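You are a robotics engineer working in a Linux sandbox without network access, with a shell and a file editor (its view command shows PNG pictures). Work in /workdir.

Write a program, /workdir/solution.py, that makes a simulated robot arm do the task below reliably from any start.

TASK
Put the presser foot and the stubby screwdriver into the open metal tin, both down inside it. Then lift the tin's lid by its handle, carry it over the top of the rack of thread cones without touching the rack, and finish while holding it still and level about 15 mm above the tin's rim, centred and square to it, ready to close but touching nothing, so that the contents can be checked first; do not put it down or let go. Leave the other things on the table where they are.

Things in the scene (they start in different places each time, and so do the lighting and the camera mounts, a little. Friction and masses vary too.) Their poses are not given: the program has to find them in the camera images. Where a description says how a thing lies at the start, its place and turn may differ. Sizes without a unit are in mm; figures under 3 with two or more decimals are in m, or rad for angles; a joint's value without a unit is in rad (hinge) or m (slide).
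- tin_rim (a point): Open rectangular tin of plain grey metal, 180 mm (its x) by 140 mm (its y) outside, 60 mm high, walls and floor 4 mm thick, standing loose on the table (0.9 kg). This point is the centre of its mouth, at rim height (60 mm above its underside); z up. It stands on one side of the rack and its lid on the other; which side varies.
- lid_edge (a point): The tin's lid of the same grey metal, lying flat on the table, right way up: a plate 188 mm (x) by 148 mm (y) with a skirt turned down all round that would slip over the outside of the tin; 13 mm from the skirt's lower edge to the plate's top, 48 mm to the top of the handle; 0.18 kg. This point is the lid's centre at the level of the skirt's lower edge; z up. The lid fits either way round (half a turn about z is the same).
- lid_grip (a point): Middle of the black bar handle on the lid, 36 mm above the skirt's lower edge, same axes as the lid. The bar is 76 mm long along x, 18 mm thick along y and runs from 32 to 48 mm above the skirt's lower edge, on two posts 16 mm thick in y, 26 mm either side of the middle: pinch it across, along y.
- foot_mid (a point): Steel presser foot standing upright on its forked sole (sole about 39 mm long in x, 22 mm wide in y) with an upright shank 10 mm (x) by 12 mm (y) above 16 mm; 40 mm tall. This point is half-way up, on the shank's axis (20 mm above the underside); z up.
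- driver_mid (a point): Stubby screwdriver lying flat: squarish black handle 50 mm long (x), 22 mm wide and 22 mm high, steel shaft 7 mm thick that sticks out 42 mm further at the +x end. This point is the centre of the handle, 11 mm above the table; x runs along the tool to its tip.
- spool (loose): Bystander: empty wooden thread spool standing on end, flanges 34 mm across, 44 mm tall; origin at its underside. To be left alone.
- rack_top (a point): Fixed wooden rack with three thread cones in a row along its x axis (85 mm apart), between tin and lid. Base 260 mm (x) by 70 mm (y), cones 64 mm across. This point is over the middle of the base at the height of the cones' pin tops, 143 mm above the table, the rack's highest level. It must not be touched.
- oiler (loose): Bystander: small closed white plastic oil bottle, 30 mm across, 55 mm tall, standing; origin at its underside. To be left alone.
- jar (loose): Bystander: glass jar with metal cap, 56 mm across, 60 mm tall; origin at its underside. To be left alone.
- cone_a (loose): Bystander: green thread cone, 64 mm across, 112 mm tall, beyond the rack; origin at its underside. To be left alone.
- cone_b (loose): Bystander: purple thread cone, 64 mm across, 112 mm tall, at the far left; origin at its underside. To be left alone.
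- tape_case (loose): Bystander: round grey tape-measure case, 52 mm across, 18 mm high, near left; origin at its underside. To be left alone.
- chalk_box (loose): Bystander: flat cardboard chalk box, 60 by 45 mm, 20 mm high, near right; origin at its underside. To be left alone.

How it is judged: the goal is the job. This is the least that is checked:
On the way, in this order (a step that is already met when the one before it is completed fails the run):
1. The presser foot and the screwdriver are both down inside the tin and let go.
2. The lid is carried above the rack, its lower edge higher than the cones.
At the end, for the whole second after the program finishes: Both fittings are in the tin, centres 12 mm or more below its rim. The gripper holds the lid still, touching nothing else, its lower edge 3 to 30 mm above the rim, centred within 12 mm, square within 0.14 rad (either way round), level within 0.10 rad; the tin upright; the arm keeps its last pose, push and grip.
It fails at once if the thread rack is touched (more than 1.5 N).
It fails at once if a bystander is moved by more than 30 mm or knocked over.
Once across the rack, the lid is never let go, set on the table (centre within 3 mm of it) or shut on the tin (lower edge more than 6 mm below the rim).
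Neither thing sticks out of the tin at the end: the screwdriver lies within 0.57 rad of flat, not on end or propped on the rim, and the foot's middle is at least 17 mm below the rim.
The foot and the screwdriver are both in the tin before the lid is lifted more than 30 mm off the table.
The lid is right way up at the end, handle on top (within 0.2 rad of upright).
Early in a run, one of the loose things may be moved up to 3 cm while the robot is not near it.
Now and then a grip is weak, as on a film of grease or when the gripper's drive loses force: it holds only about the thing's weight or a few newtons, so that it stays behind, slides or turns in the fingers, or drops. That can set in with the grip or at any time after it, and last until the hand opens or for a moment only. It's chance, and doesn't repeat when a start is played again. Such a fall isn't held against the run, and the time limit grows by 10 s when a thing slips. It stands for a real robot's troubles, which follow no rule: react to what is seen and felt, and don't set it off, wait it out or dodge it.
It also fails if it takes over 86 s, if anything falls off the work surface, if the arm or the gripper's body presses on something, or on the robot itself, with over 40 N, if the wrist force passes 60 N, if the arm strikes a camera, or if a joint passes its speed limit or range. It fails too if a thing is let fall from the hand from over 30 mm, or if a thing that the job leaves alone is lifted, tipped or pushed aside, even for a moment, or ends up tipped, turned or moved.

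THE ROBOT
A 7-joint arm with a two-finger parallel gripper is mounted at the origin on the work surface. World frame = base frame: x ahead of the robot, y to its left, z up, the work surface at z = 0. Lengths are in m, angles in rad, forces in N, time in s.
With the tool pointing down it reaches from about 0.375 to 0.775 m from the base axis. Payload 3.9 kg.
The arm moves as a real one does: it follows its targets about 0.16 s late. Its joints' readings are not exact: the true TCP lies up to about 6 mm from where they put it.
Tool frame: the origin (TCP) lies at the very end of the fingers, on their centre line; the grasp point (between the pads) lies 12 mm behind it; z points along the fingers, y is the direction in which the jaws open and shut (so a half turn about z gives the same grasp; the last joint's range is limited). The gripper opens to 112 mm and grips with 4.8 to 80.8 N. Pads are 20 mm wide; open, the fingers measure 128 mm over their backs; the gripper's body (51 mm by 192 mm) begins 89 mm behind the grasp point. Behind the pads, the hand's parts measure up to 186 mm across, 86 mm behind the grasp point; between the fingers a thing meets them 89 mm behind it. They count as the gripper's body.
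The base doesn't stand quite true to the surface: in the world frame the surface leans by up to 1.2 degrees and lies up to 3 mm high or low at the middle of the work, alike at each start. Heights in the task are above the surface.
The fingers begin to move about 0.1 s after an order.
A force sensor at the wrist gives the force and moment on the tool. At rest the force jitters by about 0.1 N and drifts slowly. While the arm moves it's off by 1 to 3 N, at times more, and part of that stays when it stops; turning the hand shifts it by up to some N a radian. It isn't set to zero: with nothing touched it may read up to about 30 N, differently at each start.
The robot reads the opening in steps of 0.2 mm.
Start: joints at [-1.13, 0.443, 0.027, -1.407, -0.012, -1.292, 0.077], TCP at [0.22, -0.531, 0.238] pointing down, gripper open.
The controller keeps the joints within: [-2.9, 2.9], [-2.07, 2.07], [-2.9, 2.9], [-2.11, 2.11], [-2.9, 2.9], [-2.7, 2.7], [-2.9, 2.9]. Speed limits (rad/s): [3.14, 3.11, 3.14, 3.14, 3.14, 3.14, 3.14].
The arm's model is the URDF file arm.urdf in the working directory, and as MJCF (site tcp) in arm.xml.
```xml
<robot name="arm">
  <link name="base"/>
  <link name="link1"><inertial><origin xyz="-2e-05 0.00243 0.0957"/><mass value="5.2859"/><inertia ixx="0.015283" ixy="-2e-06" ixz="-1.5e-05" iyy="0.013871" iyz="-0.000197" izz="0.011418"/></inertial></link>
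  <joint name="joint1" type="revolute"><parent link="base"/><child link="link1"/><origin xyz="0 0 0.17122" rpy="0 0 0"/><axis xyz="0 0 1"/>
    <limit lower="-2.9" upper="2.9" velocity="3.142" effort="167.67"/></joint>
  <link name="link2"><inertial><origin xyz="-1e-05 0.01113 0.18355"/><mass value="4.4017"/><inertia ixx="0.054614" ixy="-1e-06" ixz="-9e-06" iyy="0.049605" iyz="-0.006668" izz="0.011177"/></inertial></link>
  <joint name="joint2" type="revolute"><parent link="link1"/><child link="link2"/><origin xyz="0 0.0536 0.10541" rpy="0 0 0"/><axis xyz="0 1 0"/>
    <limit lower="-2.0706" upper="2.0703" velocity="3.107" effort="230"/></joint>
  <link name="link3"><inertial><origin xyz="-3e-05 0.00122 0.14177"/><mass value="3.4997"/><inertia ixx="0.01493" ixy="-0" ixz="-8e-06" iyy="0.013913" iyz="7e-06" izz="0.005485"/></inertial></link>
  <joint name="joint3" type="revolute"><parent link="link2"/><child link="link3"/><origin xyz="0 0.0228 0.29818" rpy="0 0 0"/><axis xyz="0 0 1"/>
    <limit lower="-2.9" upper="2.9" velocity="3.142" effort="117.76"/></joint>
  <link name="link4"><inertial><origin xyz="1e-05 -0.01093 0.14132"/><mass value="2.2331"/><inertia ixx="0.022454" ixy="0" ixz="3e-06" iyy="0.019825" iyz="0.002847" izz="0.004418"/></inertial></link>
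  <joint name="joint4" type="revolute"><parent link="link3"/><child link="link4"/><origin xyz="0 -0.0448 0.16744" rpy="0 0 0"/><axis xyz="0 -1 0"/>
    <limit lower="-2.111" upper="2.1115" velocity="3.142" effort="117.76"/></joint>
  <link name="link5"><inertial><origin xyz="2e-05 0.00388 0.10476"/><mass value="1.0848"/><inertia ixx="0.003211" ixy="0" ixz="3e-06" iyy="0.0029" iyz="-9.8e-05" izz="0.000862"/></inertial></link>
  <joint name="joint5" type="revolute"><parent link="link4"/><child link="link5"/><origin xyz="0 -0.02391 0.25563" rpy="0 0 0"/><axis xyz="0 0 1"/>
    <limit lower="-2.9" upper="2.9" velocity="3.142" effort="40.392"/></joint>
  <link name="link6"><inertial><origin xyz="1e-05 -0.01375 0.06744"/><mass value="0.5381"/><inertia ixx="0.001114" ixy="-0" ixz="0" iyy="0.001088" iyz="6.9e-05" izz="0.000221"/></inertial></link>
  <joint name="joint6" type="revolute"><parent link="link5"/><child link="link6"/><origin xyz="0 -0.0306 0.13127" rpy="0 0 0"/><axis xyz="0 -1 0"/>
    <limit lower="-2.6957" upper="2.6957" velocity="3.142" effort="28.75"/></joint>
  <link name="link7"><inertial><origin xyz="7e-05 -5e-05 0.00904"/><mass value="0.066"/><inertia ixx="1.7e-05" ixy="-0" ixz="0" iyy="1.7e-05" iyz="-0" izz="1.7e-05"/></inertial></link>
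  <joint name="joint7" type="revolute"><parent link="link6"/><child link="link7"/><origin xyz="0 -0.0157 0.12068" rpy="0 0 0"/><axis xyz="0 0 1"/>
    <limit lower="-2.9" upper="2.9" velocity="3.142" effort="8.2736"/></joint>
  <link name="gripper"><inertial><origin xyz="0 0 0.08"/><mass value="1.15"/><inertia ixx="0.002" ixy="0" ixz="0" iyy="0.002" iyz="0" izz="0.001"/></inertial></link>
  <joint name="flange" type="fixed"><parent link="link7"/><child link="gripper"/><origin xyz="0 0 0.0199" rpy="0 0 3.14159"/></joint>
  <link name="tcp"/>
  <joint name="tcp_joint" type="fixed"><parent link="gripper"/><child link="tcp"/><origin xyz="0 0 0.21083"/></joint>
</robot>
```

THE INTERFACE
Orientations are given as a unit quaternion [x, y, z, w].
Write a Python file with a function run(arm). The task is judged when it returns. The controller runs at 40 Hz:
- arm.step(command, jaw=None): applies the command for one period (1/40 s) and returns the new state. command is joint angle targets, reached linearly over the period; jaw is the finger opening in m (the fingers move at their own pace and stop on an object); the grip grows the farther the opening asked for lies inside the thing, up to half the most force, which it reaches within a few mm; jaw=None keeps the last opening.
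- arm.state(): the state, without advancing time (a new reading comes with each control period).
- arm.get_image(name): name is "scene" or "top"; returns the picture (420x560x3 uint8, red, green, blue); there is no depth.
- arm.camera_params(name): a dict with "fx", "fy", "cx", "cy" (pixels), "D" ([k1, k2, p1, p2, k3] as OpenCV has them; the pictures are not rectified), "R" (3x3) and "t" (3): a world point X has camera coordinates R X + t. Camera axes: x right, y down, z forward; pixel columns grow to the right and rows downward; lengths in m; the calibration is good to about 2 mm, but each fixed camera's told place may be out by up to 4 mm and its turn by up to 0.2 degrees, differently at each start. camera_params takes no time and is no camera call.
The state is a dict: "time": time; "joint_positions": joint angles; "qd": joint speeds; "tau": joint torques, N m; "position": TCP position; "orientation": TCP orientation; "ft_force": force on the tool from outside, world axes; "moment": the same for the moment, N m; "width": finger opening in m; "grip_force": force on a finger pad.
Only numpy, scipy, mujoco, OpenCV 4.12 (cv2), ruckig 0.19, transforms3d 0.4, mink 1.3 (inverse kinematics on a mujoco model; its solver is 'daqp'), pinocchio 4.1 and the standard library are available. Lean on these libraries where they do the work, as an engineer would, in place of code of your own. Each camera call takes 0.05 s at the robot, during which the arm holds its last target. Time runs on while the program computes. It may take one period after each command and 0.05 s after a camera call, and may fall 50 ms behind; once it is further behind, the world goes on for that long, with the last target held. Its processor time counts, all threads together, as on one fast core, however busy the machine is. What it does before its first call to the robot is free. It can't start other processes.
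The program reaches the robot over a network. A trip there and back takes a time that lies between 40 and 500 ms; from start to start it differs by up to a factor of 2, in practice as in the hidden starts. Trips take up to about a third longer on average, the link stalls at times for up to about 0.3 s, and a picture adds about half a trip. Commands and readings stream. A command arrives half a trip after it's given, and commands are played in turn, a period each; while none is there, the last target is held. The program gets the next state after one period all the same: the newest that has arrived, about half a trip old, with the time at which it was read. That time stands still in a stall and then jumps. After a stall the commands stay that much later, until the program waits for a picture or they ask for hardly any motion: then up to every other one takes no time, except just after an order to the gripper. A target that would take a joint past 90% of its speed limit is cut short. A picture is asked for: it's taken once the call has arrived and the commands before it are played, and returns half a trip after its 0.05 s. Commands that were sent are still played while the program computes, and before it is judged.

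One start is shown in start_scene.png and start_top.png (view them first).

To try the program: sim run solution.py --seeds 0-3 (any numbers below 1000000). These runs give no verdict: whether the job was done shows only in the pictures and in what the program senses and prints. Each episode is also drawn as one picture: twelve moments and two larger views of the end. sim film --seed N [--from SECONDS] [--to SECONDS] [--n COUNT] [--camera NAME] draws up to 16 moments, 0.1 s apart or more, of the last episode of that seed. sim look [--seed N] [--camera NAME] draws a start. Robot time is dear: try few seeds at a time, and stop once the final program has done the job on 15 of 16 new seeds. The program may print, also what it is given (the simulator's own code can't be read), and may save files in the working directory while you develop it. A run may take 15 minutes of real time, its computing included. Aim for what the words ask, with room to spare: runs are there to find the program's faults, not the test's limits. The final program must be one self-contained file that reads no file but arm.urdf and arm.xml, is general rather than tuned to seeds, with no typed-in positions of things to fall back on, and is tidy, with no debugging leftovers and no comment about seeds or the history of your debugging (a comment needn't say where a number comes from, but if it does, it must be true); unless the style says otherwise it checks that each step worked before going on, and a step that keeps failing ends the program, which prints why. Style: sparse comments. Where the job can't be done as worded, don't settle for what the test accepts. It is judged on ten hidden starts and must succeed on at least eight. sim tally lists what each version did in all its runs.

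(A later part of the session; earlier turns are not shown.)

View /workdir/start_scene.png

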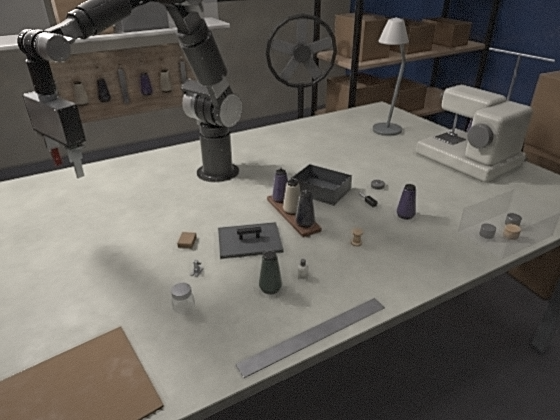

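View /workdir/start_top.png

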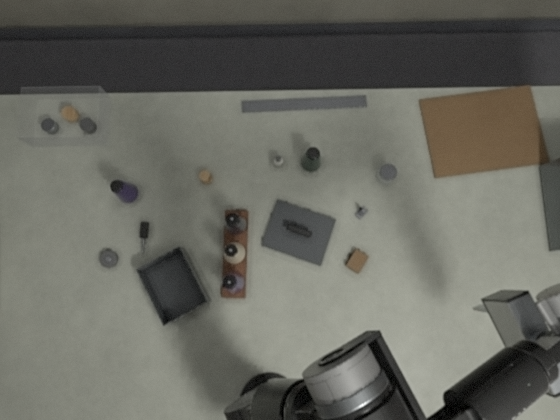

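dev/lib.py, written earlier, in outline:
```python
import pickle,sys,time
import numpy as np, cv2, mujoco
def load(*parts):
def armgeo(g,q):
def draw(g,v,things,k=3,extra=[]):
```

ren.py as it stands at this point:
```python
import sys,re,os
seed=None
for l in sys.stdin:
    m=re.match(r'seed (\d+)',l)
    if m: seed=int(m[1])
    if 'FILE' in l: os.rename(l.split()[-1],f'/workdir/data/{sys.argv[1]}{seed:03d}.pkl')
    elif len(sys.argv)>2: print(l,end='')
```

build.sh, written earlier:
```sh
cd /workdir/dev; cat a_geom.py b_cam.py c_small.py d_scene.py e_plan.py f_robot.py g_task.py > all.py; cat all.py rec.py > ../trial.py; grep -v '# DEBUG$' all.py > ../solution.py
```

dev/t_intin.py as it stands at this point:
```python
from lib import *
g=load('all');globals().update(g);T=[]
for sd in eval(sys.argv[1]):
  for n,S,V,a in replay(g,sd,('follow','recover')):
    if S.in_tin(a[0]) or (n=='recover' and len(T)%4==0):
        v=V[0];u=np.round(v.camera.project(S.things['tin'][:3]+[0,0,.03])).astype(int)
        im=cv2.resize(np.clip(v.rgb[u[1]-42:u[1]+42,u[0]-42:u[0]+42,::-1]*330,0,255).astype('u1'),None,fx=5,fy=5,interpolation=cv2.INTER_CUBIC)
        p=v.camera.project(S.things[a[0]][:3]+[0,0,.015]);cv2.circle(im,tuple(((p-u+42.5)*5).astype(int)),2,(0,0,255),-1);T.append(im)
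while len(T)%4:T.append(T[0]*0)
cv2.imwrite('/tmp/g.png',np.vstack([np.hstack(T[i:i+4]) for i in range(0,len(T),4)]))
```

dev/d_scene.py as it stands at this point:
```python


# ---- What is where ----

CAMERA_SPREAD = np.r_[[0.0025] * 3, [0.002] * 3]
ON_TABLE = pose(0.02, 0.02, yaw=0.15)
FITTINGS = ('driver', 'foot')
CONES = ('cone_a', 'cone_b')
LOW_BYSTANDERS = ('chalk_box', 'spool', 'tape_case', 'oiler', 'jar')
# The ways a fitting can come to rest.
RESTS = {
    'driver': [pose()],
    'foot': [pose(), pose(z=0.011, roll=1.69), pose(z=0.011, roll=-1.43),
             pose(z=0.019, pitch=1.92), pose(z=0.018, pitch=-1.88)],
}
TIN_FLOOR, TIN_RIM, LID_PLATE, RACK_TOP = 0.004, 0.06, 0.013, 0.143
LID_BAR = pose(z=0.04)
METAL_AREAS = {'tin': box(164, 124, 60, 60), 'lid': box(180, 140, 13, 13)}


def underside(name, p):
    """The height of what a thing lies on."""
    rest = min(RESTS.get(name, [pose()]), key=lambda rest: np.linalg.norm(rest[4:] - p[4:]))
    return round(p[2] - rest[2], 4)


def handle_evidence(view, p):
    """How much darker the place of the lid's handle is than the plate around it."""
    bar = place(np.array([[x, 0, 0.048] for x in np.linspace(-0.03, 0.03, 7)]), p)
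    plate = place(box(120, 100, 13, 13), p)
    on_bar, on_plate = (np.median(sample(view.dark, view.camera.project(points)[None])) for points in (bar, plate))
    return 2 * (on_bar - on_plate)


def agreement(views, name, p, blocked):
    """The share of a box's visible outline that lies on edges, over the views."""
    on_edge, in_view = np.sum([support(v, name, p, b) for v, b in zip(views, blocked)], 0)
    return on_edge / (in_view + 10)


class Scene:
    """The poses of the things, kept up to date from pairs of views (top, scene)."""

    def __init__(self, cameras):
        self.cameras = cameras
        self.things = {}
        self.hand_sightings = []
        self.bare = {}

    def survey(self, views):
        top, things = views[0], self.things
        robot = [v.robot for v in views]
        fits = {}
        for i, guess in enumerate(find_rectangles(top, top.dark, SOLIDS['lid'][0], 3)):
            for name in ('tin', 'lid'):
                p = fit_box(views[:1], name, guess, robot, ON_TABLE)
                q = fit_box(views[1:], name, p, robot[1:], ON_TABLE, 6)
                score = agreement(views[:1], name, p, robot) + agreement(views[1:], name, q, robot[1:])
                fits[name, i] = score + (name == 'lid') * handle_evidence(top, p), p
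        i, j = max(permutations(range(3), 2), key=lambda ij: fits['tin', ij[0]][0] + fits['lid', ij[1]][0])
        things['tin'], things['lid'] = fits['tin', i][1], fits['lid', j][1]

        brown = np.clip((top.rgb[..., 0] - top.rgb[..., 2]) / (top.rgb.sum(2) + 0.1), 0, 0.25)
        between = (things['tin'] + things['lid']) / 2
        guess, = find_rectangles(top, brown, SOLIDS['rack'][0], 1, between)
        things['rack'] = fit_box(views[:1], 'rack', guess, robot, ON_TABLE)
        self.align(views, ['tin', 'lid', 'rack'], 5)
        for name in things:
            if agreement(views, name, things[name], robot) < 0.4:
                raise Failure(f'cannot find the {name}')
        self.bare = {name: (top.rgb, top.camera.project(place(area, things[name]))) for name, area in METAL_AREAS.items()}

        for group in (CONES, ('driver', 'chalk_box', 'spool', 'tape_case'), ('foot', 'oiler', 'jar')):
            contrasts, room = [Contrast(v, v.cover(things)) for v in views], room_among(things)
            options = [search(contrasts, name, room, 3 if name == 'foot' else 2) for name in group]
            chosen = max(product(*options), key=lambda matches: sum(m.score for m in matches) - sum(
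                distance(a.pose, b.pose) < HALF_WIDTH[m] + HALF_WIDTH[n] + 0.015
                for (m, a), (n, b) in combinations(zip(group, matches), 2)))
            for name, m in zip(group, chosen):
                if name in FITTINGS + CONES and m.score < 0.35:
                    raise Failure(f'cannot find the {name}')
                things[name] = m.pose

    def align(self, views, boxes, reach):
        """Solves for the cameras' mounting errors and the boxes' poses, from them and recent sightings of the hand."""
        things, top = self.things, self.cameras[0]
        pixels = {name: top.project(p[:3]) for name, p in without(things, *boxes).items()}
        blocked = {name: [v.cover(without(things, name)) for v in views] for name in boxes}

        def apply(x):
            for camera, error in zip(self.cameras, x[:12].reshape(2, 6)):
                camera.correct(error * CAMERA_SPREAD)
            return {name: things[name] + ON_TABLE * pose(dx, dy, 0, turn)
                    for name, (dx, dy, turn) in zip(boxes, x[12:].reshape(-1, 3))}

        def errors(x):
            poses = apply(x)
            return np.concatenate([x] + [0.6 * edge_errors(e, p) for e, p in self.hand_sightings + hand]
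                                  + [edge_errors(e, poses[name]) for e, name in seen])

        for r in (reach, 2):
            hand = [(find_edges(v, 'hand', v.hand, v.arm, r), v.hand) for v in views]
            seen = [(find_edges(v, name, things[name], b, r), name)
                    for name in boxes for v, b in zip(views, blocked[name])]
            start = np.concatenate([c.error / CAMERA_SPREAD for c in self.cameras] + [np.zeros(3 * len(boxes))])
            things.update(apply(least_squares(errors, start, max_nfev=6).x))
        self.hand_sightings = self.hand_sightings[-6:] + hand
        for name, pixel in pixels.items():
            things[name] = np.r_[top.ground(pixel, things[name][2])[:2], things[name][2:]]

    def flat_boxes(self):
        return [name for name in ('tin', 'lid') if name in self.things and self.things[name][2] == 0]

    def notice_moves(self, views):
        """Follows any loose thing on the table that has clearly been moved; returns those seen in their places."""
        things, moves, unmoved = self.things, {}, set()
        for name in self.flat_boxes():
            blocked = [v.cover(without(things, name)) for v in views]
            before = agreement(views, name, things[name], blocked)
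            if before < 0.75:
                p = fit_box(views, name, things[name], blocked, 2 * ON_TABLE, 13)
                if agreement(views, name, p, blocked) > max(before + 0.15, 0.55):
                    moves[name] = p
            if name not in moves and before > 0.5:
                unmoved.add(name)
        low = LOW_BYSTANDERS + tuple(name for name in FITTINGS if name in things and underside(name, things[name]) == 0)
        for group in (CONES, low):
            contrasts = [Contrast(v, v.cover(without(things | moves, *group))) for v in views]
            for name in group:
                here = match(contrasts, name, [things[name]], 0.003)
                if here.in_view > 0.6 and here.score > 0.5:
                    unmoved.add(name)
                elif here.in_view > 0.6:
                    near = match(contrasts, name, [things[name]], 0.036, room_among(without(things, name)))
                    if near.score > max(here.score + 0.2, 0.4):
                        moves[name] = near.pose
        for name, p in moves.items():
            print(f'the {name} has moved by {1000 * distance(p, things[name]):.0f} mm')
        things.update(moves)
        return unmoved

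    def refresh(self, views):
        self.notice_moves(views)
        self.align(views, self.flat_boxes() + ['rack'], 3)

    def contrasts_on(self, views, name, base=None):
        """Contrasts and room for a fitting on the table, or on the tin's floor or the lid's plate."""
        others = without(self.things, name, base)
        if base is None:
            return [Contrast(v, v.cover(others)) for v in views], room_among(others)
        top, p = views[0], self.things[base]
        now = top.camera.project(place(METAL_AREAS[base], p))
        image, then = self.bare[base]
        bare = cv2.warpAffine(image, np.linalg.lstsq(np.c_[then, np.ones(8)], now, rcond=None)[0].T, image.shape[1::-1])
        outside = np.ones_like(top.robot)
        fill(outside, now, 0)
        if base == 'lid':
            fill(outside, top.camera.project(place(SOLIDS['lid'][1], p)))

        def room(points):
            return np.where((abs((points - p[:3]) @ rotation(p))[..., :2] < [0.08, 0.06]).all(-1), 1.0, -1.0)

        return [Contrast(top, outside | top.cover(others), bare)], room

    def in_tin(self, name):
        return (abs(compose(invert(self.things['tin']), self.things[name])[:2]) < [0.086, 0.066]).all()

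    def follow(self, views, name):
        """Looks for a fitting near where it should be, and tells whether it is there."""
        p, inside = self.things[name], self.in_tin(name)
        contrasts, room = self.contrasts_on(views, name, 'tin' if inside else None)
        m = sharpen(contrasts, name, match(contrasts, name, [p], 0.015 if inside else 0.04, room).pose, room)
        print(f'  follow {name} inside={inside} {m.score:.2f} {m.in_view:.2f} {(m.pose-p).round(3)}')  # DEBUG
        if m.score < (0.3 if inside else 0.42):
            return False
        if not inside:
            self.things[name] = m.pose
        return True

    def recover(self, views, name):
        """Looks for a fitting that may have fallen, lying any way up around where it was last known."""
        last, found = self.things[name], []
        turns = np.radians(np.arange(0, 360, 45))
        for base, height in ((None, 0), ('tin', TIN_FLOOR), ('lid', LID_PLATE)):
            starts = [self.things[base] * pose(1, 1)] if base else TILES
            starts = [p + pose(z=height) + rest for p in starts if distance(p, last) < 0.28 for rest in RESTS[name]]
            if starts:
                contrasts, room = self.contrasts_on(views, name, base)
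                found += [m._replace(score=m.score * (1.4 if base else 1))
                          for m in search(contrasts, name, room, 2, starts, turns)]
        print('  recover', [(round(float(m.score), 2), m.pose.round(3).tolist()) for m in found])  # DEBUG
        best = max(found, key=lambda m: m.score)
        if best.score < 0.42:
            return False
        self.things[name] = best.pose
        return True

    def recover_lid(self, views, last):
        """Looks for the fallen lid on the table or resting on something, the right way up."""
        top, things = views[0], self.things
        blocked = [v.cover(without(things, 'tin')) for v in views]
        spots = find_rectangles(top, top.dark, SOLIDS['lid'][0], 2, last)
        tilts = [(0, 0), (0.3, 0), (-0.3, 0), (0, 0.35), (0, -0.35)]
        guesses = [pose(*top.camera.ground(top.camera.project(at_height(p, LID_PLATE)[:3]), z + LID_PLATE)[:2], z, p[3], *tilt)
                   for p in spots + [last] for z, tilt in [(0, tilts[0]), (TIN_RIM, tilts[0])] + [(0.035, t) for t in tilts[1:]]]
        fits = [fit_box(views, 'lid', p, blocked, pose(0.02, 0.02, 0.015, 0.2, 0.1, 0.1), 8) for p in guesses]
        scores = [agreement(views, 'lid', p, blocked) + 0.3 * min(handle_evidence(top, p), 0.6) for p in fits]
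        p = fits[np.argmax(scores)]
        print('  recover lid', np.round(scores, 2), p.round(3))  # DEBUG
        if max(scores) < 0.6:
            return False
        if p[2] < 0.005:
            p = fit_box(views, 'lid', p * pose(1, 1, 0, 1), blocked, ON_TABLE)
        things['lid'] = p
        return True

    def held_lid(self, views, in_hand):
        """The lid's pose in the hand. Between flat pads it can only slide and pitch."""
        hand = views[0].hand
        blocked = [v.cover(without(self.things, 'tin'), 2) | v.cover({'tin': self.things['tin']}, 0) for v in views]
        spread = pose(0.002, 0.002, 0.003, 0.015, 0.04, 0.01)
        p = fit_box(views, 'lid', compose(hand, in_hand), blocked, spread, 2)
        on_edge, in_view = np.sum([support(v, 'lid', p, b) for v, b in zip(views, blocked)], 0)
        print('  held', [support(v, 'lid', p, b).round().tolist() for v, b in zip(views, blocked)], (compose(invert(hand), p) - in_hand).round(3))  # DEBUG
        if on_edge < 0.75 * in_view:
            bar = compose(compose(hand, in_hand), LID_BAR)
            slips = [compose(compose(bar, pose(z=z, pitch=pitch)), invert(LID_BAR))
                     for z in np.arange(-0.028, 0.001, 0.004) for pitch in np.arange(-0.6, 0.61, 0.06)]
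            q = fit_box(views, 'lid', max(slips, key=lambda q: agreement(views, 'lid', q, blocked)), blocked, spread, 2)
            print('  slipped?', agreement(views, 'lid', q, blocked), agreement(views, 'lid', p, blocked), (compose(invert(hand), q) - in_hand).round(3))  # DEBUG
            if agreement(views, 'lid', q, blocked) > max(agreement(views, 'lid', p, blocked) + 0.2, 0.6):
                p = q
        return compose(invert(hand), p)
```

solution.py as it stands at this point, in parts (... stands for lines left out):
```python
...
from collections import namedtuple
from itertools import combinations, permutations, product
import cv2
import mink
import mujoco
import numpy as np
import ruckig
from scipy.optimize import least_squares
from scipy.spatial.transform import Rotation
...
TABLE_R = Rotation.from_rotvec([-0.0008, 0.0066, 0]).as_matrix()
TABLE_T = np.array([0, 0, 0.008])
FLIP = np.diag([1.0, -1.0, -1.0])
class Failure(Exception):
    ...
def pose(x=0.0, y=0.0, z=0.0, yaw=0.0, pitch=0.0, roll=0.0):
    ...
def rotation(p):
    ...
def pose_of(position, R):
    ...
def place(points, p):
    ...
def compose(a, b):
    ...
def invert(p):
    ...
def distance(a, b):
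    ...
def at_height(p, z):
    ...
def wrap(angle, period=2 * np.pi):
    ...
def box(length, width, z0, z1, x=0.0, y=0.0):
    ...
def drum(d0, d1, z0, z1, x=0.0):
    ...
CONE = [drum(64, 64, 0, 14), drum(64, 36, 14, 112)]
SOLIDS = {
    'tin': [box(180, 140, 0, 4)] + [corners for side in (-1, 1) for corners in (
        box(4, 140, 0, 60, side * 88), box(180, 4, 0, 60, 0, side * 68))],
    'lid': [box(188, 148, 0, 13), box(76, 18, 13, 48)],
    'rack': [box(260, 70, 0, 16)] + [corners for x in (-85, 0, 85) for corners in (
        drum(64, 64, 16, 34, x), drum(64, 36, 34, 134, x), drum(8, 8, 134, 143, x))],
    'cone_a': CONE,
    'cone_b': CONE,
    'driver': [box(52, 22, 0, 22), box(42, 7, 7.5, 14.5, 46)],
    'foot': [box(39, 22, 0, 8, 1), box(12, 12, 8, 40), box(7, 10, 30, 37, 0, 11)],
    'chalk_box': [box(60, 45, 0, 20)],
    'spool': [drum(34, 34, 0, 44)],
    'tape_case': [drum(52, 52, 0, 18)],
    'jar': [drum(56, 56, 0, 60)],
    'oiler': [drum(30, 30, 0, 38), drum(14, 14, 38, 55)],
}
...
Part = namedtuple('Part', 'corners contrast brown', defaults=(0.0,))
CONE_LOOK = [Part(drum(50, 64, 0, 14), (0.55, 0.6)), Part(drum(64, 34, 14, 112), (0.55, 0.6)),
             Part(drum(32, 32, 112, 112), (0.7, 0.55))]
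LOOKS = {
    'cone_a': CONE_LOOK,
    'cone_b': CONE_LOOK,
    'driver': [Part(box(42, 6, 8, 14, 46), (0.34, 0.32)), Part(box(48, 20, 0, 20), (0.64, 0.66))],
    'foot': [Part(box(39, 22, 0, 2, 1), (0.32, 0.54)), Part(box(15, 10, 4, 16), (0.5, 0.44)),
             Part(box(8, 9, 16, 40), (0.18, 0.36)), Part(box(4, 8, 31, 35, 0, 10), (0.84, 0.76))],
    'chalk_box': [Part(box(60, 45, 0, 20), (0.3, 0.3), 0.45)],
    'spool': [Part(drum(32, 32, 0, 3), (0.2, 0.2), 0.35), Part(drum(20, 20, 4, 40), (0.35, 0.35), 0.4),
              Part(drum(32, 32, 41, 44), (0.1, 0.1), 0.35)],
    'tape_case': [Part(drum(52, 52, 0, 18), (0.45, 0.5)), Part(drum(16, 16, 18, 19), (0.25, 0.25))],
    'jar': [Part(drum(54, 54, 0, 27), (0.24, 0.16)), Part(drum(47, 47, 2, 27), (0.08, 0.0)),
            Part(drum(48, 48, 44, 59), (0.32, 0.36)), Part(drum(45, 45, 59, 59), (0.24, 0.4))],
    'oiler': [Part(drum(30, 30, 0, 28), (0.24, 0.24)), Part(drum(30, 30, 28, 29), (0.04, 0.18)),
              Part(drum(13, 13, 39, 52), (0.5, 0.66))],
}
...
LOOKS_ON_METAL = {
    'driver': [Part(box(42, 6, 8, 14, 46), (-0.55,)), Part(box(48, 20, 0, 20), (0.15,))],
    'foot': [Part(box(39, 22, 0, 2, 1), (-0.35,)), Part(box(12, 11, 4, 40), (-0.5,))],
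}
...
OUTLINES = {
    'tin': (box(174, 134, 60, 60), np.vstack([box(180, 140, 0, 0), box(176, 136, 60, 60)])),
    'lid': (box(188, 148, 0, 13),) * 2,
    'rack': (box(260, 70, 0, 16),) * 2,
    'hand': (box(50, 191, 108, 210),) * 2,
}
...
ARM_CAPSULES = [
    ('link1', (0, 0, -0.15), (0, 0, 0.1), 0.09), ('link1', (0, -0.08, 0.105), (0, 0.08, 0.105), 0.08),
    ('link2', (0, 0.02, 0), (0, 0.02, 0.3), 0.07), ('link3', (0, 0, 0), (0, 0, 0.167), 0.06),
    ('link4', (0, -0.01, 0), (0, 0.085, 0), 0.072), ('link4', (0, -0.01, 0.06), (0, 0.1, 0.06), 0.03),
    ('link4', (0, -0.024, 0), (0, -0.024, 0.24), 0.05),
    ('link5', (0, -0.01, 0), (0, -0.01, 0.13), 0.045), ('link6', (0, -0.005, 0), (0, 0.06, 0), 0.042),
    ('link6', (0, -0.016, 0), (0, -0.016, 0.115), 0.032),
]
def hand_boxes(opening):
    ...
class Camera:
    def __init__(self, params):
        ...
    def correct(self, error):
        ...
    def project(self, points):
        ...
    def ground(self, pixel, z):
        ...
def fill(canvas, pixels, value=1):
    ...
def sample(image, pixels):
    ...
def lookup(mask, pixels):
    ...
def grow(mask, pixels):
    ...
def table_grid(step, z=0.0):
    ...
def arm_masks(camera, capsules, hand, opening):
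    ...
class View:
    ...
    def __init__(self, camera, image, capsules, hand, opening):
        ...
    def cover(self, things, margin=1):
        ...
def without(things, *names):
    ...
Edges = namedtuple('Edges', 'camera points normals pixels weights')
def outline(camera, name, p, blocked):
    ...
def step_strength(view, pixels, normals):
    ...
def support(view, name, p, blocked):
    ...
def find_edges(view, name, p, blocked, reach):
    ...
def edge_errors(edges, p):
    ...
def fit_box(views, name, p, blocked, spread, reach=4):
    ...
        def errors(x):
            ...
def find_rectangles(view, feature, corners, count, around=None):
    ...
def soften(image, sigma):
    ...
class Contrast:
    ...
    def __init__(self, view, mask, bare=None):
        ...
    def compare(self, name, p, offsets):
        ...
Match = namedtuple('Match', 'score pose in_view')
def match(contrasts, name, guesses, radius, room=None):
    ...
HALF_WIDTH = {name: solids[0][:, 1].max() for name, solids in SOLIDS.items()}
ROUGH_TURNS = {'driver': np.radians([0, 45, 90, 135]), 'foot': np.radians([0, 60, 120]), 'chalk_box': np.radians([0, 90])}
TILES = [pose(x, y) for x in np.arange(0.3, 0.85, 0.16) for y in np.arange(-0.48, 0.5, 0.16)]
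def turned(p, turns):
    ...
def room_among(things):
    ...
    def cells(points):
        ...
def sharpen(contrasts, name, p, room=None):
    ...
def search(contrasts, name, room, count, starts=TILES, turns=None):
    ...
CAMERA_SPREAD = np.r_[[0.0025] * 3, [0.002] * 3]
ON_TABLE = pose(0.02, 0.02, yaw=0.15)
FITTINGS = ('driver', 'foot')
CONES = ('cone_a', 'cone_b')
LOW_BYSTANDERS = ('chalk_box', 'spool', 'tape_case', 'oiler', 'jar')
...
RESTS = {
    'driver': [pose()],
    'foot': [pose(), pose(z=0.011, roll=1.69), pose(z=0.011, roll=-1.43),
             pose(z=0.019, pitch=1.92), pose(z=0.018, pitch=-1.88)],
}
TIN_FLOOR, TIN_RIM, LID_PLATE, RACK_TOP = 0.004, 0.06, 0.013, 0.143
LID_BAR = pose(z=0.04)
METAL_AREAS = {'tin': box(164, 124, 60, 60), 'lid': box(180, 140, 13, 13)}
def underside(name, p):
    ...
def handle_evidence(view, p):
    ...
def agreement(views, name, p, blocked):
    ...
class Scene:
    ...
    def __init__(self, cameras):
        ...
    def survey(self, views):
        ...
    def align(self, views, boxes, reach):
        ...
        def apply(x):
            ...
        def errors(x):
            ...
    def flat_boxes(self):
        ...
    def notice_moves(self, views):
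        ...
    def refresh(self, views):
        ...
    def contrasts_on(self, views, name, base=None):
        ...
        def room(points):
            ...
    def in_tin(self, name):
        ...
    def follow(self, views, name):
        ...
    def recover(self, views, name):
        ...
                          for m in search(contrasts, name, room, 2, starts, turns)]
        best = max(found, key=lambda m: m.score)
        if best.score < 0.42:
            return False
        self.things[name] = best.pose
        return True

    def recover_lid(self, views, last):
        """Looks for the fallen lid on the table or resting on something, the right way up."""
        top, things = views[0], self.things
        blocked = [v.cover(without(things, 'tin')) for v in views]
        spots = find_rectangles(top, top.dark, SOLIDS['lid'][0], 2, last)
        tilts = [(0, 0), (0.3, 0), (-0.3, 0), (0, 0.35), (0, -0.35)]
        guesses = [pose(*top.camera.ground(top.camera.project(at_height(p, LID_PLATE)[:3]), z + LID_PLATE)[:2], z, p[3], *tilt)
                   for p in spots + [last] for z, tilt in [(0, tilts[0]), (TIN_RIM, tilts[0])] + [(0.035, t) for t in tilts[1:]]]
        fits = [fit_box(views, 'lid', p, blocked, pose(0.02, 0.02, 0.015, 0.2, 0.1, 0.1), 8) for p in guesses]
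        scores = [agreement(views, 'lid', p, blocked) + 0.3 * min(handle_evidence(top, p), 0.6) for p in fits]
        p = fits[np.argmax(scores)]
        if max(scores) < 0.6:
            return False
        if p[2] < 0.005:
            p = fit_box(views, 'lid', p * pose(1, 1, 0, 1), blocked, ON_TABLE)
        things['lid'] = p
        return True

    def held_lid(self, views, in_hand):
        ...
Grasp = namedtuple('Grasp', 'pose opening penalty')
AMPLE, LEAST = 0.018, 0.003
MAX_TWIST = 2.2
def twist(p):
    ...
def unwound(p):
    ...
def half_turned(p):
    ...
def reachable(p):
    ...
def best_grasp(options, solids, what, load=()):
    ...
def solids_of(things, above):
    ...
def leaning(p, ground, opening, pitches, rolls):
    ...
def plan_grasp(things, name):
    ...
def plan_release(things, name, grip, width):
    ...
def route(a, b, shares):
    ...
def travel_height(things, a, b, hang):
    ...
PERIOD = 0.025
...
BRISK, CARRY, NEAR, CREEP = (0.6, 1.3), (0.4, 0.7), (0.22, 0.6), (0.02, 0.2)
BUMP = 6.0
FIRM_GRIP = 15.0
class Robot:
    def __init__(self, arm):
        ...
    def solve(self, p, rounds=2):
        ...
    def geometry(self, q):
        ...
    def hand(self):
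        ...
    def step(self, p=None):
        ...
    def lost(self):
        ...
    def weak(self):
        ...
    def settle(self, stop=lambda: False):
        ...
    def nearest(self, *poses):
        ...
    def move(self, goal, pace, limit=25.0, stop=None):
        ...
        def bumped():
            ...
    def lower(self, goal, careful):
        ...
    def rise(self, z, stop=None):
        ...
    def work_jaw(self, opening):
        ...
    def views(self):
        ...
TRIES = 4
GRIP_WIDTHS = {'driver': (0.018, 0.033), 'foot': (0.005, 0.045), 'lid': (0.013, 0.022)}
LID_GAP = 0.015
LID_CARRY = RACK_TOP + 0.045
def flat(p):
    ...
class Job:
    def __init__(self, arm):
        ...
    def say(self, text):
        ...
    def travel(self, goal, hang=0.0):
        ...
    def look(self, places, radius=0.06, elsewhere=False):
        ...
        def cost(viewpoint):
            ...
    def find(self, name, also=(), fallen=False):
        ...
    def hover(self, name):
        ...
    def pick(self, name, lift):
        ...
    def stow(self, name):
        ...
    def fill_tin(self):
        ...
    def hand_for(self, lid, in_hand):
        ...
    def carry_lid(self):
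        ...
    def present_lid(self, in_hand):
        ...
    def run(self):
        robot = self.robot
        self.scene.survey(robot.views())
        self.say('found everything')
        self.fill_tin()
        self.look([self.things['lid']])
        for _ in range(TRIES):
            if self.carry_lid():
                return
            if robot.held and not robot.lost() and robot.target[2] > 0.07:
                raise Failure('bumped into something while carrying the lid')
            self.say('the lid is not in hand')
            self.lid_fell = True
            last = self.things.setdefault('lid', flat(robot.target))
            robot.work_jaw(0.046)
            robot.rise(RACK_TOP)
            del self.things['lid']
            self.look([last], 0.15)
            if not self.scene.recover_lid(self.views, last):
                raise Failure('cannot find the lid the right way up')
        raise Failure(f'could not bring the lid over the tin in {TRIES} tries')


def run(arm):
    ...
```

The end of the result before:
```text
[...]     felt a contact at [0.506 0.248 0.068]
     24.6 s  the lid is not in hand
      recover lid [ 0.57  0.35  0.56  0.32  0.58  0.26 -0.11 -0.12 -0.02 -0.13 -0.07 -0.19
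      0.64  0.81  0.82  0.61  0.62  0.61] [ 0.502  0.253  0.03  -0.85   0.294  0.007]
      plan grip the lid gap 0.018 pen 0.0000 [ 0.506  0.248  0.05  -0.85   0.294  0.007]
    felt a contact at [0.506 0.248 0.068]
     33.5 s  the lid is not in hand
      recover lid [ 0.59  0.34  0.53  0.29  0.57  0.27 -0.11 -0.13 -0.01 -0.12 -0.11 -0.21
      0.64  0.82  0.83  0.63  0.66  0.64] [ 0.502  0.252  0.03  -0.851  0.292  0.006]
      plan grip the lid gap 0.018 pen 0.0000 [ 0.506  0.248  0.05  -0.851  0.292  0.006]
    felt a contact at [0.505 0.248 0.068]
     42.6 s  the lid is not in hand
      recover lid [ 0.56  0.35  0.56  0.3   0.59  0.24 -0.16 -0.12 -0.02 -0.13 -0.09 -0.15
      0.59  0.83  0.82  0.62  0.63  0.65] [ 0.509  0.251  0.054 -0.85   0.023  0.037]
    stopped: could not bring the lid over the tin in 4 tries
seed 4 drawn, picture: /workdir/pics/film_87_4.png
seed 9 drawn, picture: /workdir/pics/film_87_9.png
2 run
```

```bash
cd /workdir/dev; cat > t_lid.py <<'E'
from lib import *
g=load('all');globals().update(g);T=[]
for sd in eval(sys.argv[1]):
  for n,S,V,a in list(replay(g,sd,('recover_lid',)))[:1]:
    t=time.process_time();ok=S.recover_lid(V,*a);print(time.process_time()-t)
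    for th in({},{k:S.things[k] for k in('tin','lid') if k in S.things}):
      for v in V:
        u=np.round(v.camera.project(S.things.get('lid',a[0])[:3])).astype(int)*4
        T.append(draw(g,v,th,4)[u[1]-210:u[1]+210,u[0]-220:u[0]+220])
cv2.imwrite('/tmp/g.png',np.vstack([np.hstack(T[i:i+4]) for i in range(0,len(T),4)]))
E
python t_lid.py "[4,9]"
```

View /tmp/g.png

```text
  recover lid [ 0.67  0.91  0.82  0.66  0.66  0.71 -0.15 -0.22 -0.21 -0.24 -0.28  0.06
  0.67  0.91  0.82  0.7   0.66  0.7 ] [ 0.516 -0.169  0.053  0.021  0.002  0.034]
1.2334911419999999
  recover lid [ 0.54  0.36  0.52  0.3   0.59  0.25 -0.12 -0.14 -0.05 -0.12 -0.09 -0.19
  0.65  0.8   0.82  0.62  0.61  0.64] [ 0.502  0.253  0.03  -0.854  0.293  0.006]
1.1492509519999996
```

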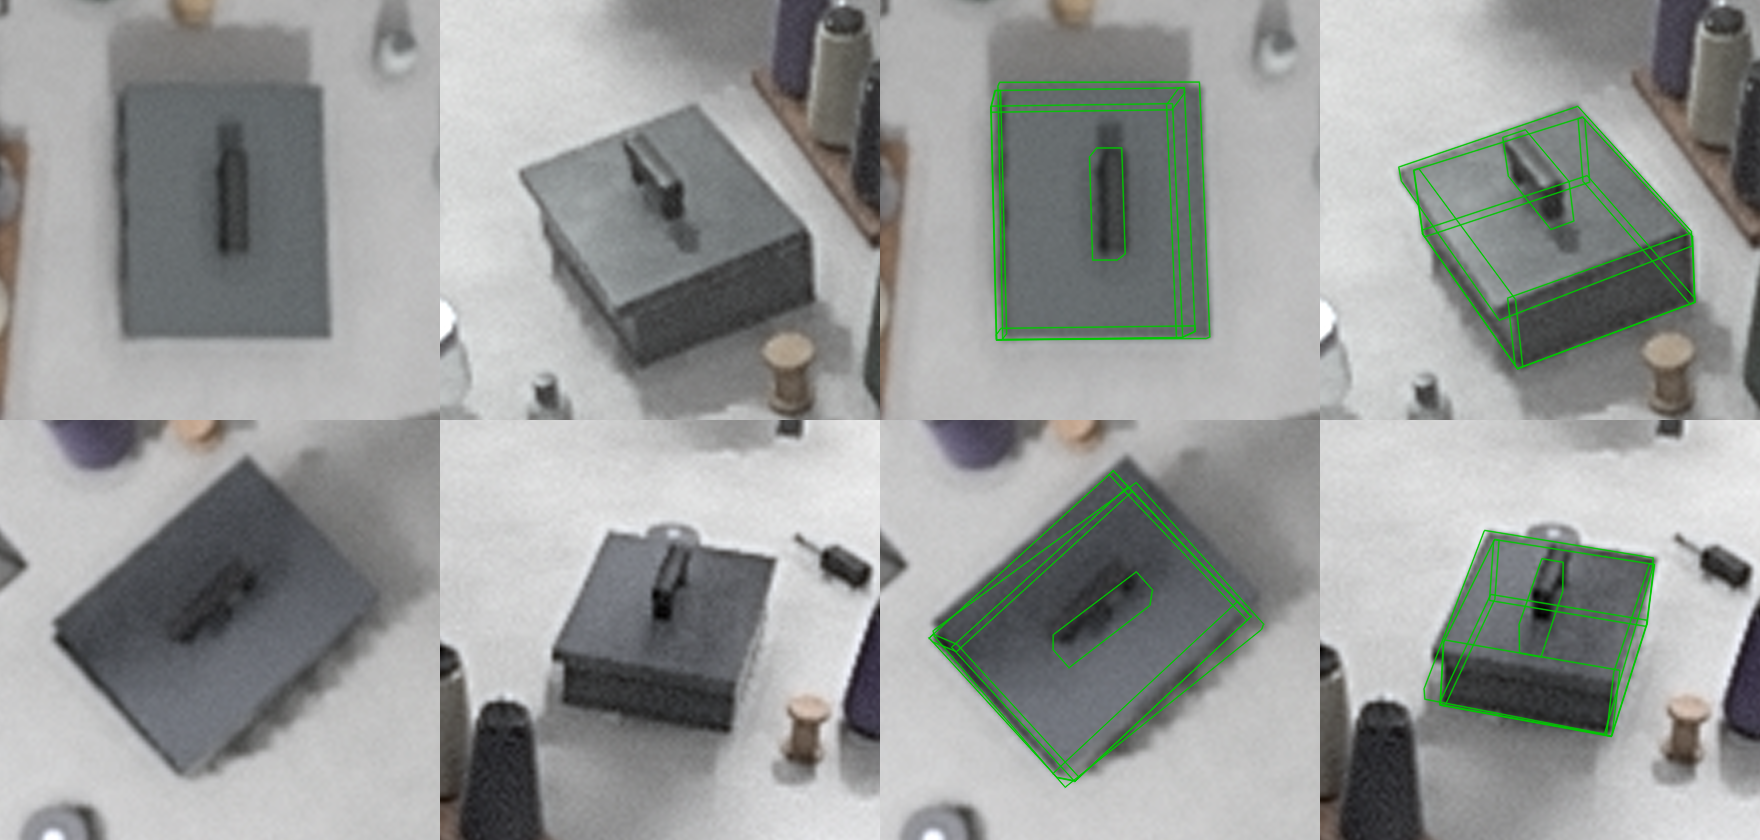

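```bash
cd /workdir/dev; python - <<'E'
s=open('d_scene.py').read()
a=s.index("    def recover_lid");b=s.index("    def held_lid")
s=s[:a]+'''    def recover_lid(self, views, last):
        """Looks for the fallen lid, right way up: on the table, on the tin's rim or leaning on the tin."""
        top, tin = views[0], self.things['tin']
        around = [v.cover(without(self.things, 'tin')) for v in views]
        beside = [v.cover(self.things) for v in views]
        fits = []
        for spot in find_rectangles(top, top.dark, SOLIDS['lid'][0], 2, last) + [last]:
            towards = tin[:3] - at_height(spot, 0)[:3]
            leant = Rotation.from_rotvec(0.45 * np.cross(towards, [0, 0, 1]) / (np.linalg.norm(towards) + 1e-9))
            for z, turn, spread, blocked, (near, far) in (
                    (0, np.eye(3), ON_TABLE, beside, (0.06, np.inf)),
                    (0.056, np.eye(3), pose(0.02, 0.02, 0.002, 0.15, 0.02, 0.02), around, (-np.inf, 0.005)),
                    (0.036, leant.as_matrix(), pose(0.02, 0.02, 0.008, 0.15, 0.1, 0.1), beside, (-0.005, 0.09))):
                centre = top.camera.ground(top.camera.project(at_height(spot, LID_PLATE)[:3]), z + LID_PLATE)
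                p = fit_box(views, 'lid', pose_of([*centre[:2], z], turn @ rotation(spot)), blocked, spread, 9)
                if near < max(abs(compose(invert(tin), p)[:2]) - [0.09, 0.07]) < far:
                    fits.append((agreement(views, 'lid', p, blocked) + 0.5 * min(handle_evidence(top, p), 0.5), p))
        print('  recover lid', [(round(float(a), 2), p.round(3).tolist()) for a, p in fits])  # DEBUG
        score, p = max(fits, key=lambda fit: fit[0], default=(0, None))
        if score > 0.7:
            self.things['lid'] = p
        return score > 0.7

'''+s[b:]
open('d_scene.py','w').write(s)
E
sh build.sh; python t_lid.py "[4,9,24]"
mk(){ cat all.py rec.py inj.py > ../inj_$1.py; cat >> ../inj_$1.py; }
for n in foot driver; do mk $n <<E
def TRIGGER(J,r,h):
    _I.setdefault('p0',h); return distance(h,_I['p0'])>0.035
def _r(self):
    self.scene.survey(self.robot.views()); self.find('$n')
    for _ in range(3):
        self.find('$n',fallen=not self.stow('$n'))
        if self.scene.in_tin('$n'): return print('IN TIN')
Job.run=_r
E
done
cd ..; sim run inj_foot.py --seeds 8,12,33 | python ren.py run v & sim run inj_driver.py --seeds 20 | python ren.py run v; wait
```

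View /tmp/g.png

```text
  recover lid [(0.97, [0.516, -0.169, 0.055, 0.021, -0.003, 0.004]), (-0.31, [0.552, 0.059, 0.0, 2.879, -0.0, 0.0]), (0.97, [0.516, -0.169, 0.055, 0.022, -0.003, 0.004])]
0.532534727
  recover lid [(0.32, [0.482, 0.253, 0.056, 0.725, -0.002, -0.001]), (-0.44, [0.595, 0.302, 0.037, -0.003, 0.399, -0.2]), (0.85, [0.51, 0.251, 0.056, -0.853, 0.003, 0.004])]
0.558327523
  recover lid [(1.2, [0.517, 0.117, 0.0, 2.032, -0.0, 0.0]), (0.03, [0.704, 0.01, 0.0, 2.604, -0.0, 0.0]), (1.2, [0.517, 0.117, 0.0, -1.109, -0.0, 0.0])]
0.6612885129999997
seed 20: ran (35.51 s, 2.55 s of it while the program computed)
  peaks (forces smoothed over 0.04 s; joint_speed as a share of its limit): {'wrist_N': 3.23, 'joint_speed': 0.63}
  printed:
      follow driver inside=False 0.84 1.00 [0.001 0.001 0.    0.    0.    0.   ]
      plan grip the driver gap 0.018 pen 0.0000 [ 0.438  0.465  0.005 -0.785  0.     0.   ]
    the tin has moved by 23 mm
      plan grip the driver gap 0.018 pen 0.0000 [ 0.438  0.465  0.005 -0.785  0.     0.   ]
     10.7 s  closed on the driver: 21.9 mm, 40 N
      plan put down the driver gap 0.010 pen 0.0011 [ 0.376  0.216  0.011 -0.058 -0.     0.   ]
    INJECT 12.6583 [ 4.350e-01  4.300e-01  1.450e-01  2.031e+00 -1.000e-03  2.000e-03]
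     13.9 s  the driver slipped out
      recover [(0.83, [0.531, 0.342, 0.0, 3.351, 0.0, 0.0]), (0.37, [0.332, 0.289, 0.0, 0.07, 0.0, 0.0]), (0.63, [0.319, 0.134, 0.004, 1.641, 0.0, 0.0])]
      plan grip the driver gap 0.018 pen 0.0000 [ 0.526  0.34   0.005 -2.932  0.     0.   ]
     21.5 s  closed on the driver: 21.9 mm, 40 N
      plan put down the driver gap 0.013 pen 0.0043 [ 0.373  0.164  0.014 -0.057 -0.    -0.14 ]
      plan put down the driver gap 0.013 pen 0.0043 [ 0.373  0.164  0.014 -0.057 -0.    -0.14 ]
      follow driver inside=True 0.63 1.00 [-0.001 -0.005  0.     0.     0.     0.   ]
    IN TIN
seed 20 drawn, picture: /workdir/pics/film_88_20.png
1 run
seed 8: ran (34.78 s, 3.03 s of it while the program computed)
  peaks (forces smoothed over 0.04 s; joint_speed as a share of its limit): {'wrist_N': 3.99, 'joint_speed': 0.5}
  printed:
    the foot has moved by 18 mm
      follow foot inside=False 0.80 1.00 [0. 0. 0. 0. 0. 0.]
      plan grip the foot gap 0.018 pen 0.0000 [ 0.427 -0.419  0.018  0.175  0.     0.   ]
      9.1 s  closed on the foot: 9.8 mm, 40 N
      plan put down the foot gap 0.013 pen 0.0002 [ 0.478  0.088  0.024  0.739 -0.     0.   ]
    INJECT 11.8083 [ 0.445 -0.388  0.199  0.209  0.001  0.001]
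     13.1 s  the foot slipped out
      recover [(0.56, [0.583, -0.114, 0.011, 8.43, 0.0, 1.69]), (0.35, [0.639, 0.031, 0.0, 3.997, 0.0, 0.0]), (0.3, [0.534, 0.114, 0.004, 0.855, 0.0, 0.0]), (0.31, [0.527, -0.243, 0.024, 4.346, 0.0, 1.69]), (0.27, [0.5, -0.225, 0.032, 5.498, 1.92, 0.0])]
      plan grip the foot gap 0.003 pen 0.0122 [ 0.595 -0.106  0.004 -0.733 -0.175  0.   ]
     22.5 s  closed on the foot: 43.0 mm, 40 N
      plan put down the foot gap 0.013 pen 0.0005 [ 0.491  0.162  0.01   0.742 -0.175  0.   ]
      plan put down the foot gap 0.013 pen 0.0005 [ 0.491  0.162  0.01   0.742 -0.175  0.   ]
      follow foot inside=True 0.44 1.00 [-4.000e-03 -7.000e-03  0.000e+00  5.934e+00  0.000e+00  0.000e+00]
    IN TIN
seed 12: ran (48.31 s, 5.56 s of it while the program computed)
  peaks (forces smoothed over 0.04 s; joint_speed as a share of its limit): {'wrist_N': 3.97, 'joint_speed': 0.63}
  printed:
    the tin has moved by 22 mm
      follow foot inside=False 0.80 1.00 [0. 0. 0. 0. 0. 0.]
      plan grip the foot gap 0.018 pen 0.0000 [0.467 0.436 0.018 2.269 0.    0.   ]
     11.0 s  closed on the foot: 9.6 mm, 40 N
      plan put down the foot gap 0.013 pen 0.0001 [ 0.63  -0.181  0.024  1.369 -0.     0.   ]
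    INJECT 13.5583 [ 4.920e-01  4.100e-01  1.990e-01  2.218e+00 -1.000e-03 -2.000e-03]
     14.8 s  the foot slipped out
      recover [(0.44, [0.559, 0.187, 0.0, 4.346, 0.0, 0.0]), (0.44, [0.392, 0.045, 0.0, 1.85, 0.0, 0.0]), (0.35, [0.38, 0.26, 0.032, 5.568, 1.92, 0.0])]
      plan grip the foot gap 0.016 pen 0.0054 [0.559 0.187 0.018 0.942 0.    0.   ]
      follow foot inside=False 0.43 0.98 [-0.001 -0.001  0.     0.     0.     0.   ]
      plan grip the foot gap 0.017 pen 0.0054 [0.559 0.187 0.018 0.942 0.    0.   ]
     27.8 s  closed on the foot: 4.0 mm, 1 N
      recover [(0.53, [0.554, 0.191, 0.0, 4.206, 0.0, 0.0]), (0.42, [0.393, 0.043, 0.0, 1.78, 0.0, 0.0]), (0.14, [0.381, 0.26, 0.032, 5.498, 1.92, 0.0]), (0.13, [0.417, 0.234, 0.013, 5.637, 0.0, 0.0])]
      plan grip the foot gap 0.017 pen 0.0054 [0.554 0.191 0.018 0.803 0.    0.   ]
      follow foot inside=False 0.49 0.99 [-0.001 -0.001  0.     0.07   0.     0.   ]
      plan grip the foot gap 0.014 pen 0.0047 [ 0.553  0.191  0.018 -2.007  0.175  0.   ]
     42.2 s  closed on the foot: 4.0 mm, 1 N
      recover [(0.46, [0.548, 0.197, 0.011, 0.209, 0.0, 1.69]), (0.42, [0.393, 0.045, 0.0, 1.78, 0.0, 0.0]), (0.15, [0.384, 0.26, 0.032, 5.568, 1.92, 0.0])]
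seed 33: ran (40.27 s, 3.95 s of it while the program computed)
  peaks (forces smoothed over 0.04 s; joint_speed as a share of its limit): {'wrist_N': 38.64, 'joint_speed': 0.51}
  printed:
    the foot has moved by 16 mm
      follow foot inside=False 0.74 1.00 [ 0.    -0.001  0.    -0.07   0.     0.   ]
      plan grip the foot gap 0.018 pen 0.0000 [ 0.669 -0.138  0.018 -0.803  0.     0.   ]
     10.3 s  closed on the foot: 9.8 mm, 40 N
      plan put down the foot gap 0.013 pen 0.0002 [ 0.372 -0.242  0.024 -1.551 -0.     0.   ]
    INJECT 12.0583 [ 0.637 -0.159  0.132 -0.886  0.001 -0.   ]
     13.2 s  the foot slipped out
      recover [(0.52, [0.482, -0.305, 0.011, 3.211, 0.0, 1.69]), (0.43, [0.487, -0.176, 0.011, 4.573, 0.0, 1.69]), (0.36, [0.324, -0.251, 0.004, 9.198, 0.0, 0.0]), (0.27, [0.308, -0.212, 0.022, 4.643, -1.88, 0.0])]
      plan grip the foot gap 0.018 pen 0.0059 [ 0.481 -0.29   0.004  2.164 -0.175  0.   ]
      follow foot inside=False 0.47 0.98 [-3.000e-03 -4.000e-03  0.000e+00  5.864e+00  0.000e+00  0.000e+00]
      plan grip the foot gap 0.018 pen 0.0080 [ 0.484 -0.295  0.004  2.007 -0.175  0.   ]
     25.6 s  closed on the foot: 11.6 mm, 39 N
      plan put down the foot gap 0.013 pen 0.0003 [ 0.415 -0.181  0.01  -1.549  0.175  0.   ]
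      plan put down the foot gap 0.013 pen 0.0003 [ 0.415 -0.181  0.01  -1.549  0.175  0.   ]
    felt a contact at [ 0.416 -0.18   0.038]
    felt a contact at [ 0.417 -0.181  0.038]
      recover [(0.44, [0.486, -0.183, 0.011, 10.716, 0.0, 1.69]), (0.38, [0.429, -0.053, 0.0, 3.211, 0.0, 0.0]), (0.84, [0.413, -0.207, 0.015, 3.351, 0.0, 1.69]), (0.82, [0.406, -0.166, 0.015, 3.281, 0.0, -1.43])]
    IN TIN
seed 8 drawn, picture: /workdir/pics/film_91_8.png
seed 12 drawn, picture: /workdir/pics/film_91_12.png
seed 33 drawn, picture: /workdir/pics/film_91_33.png
3 run
```

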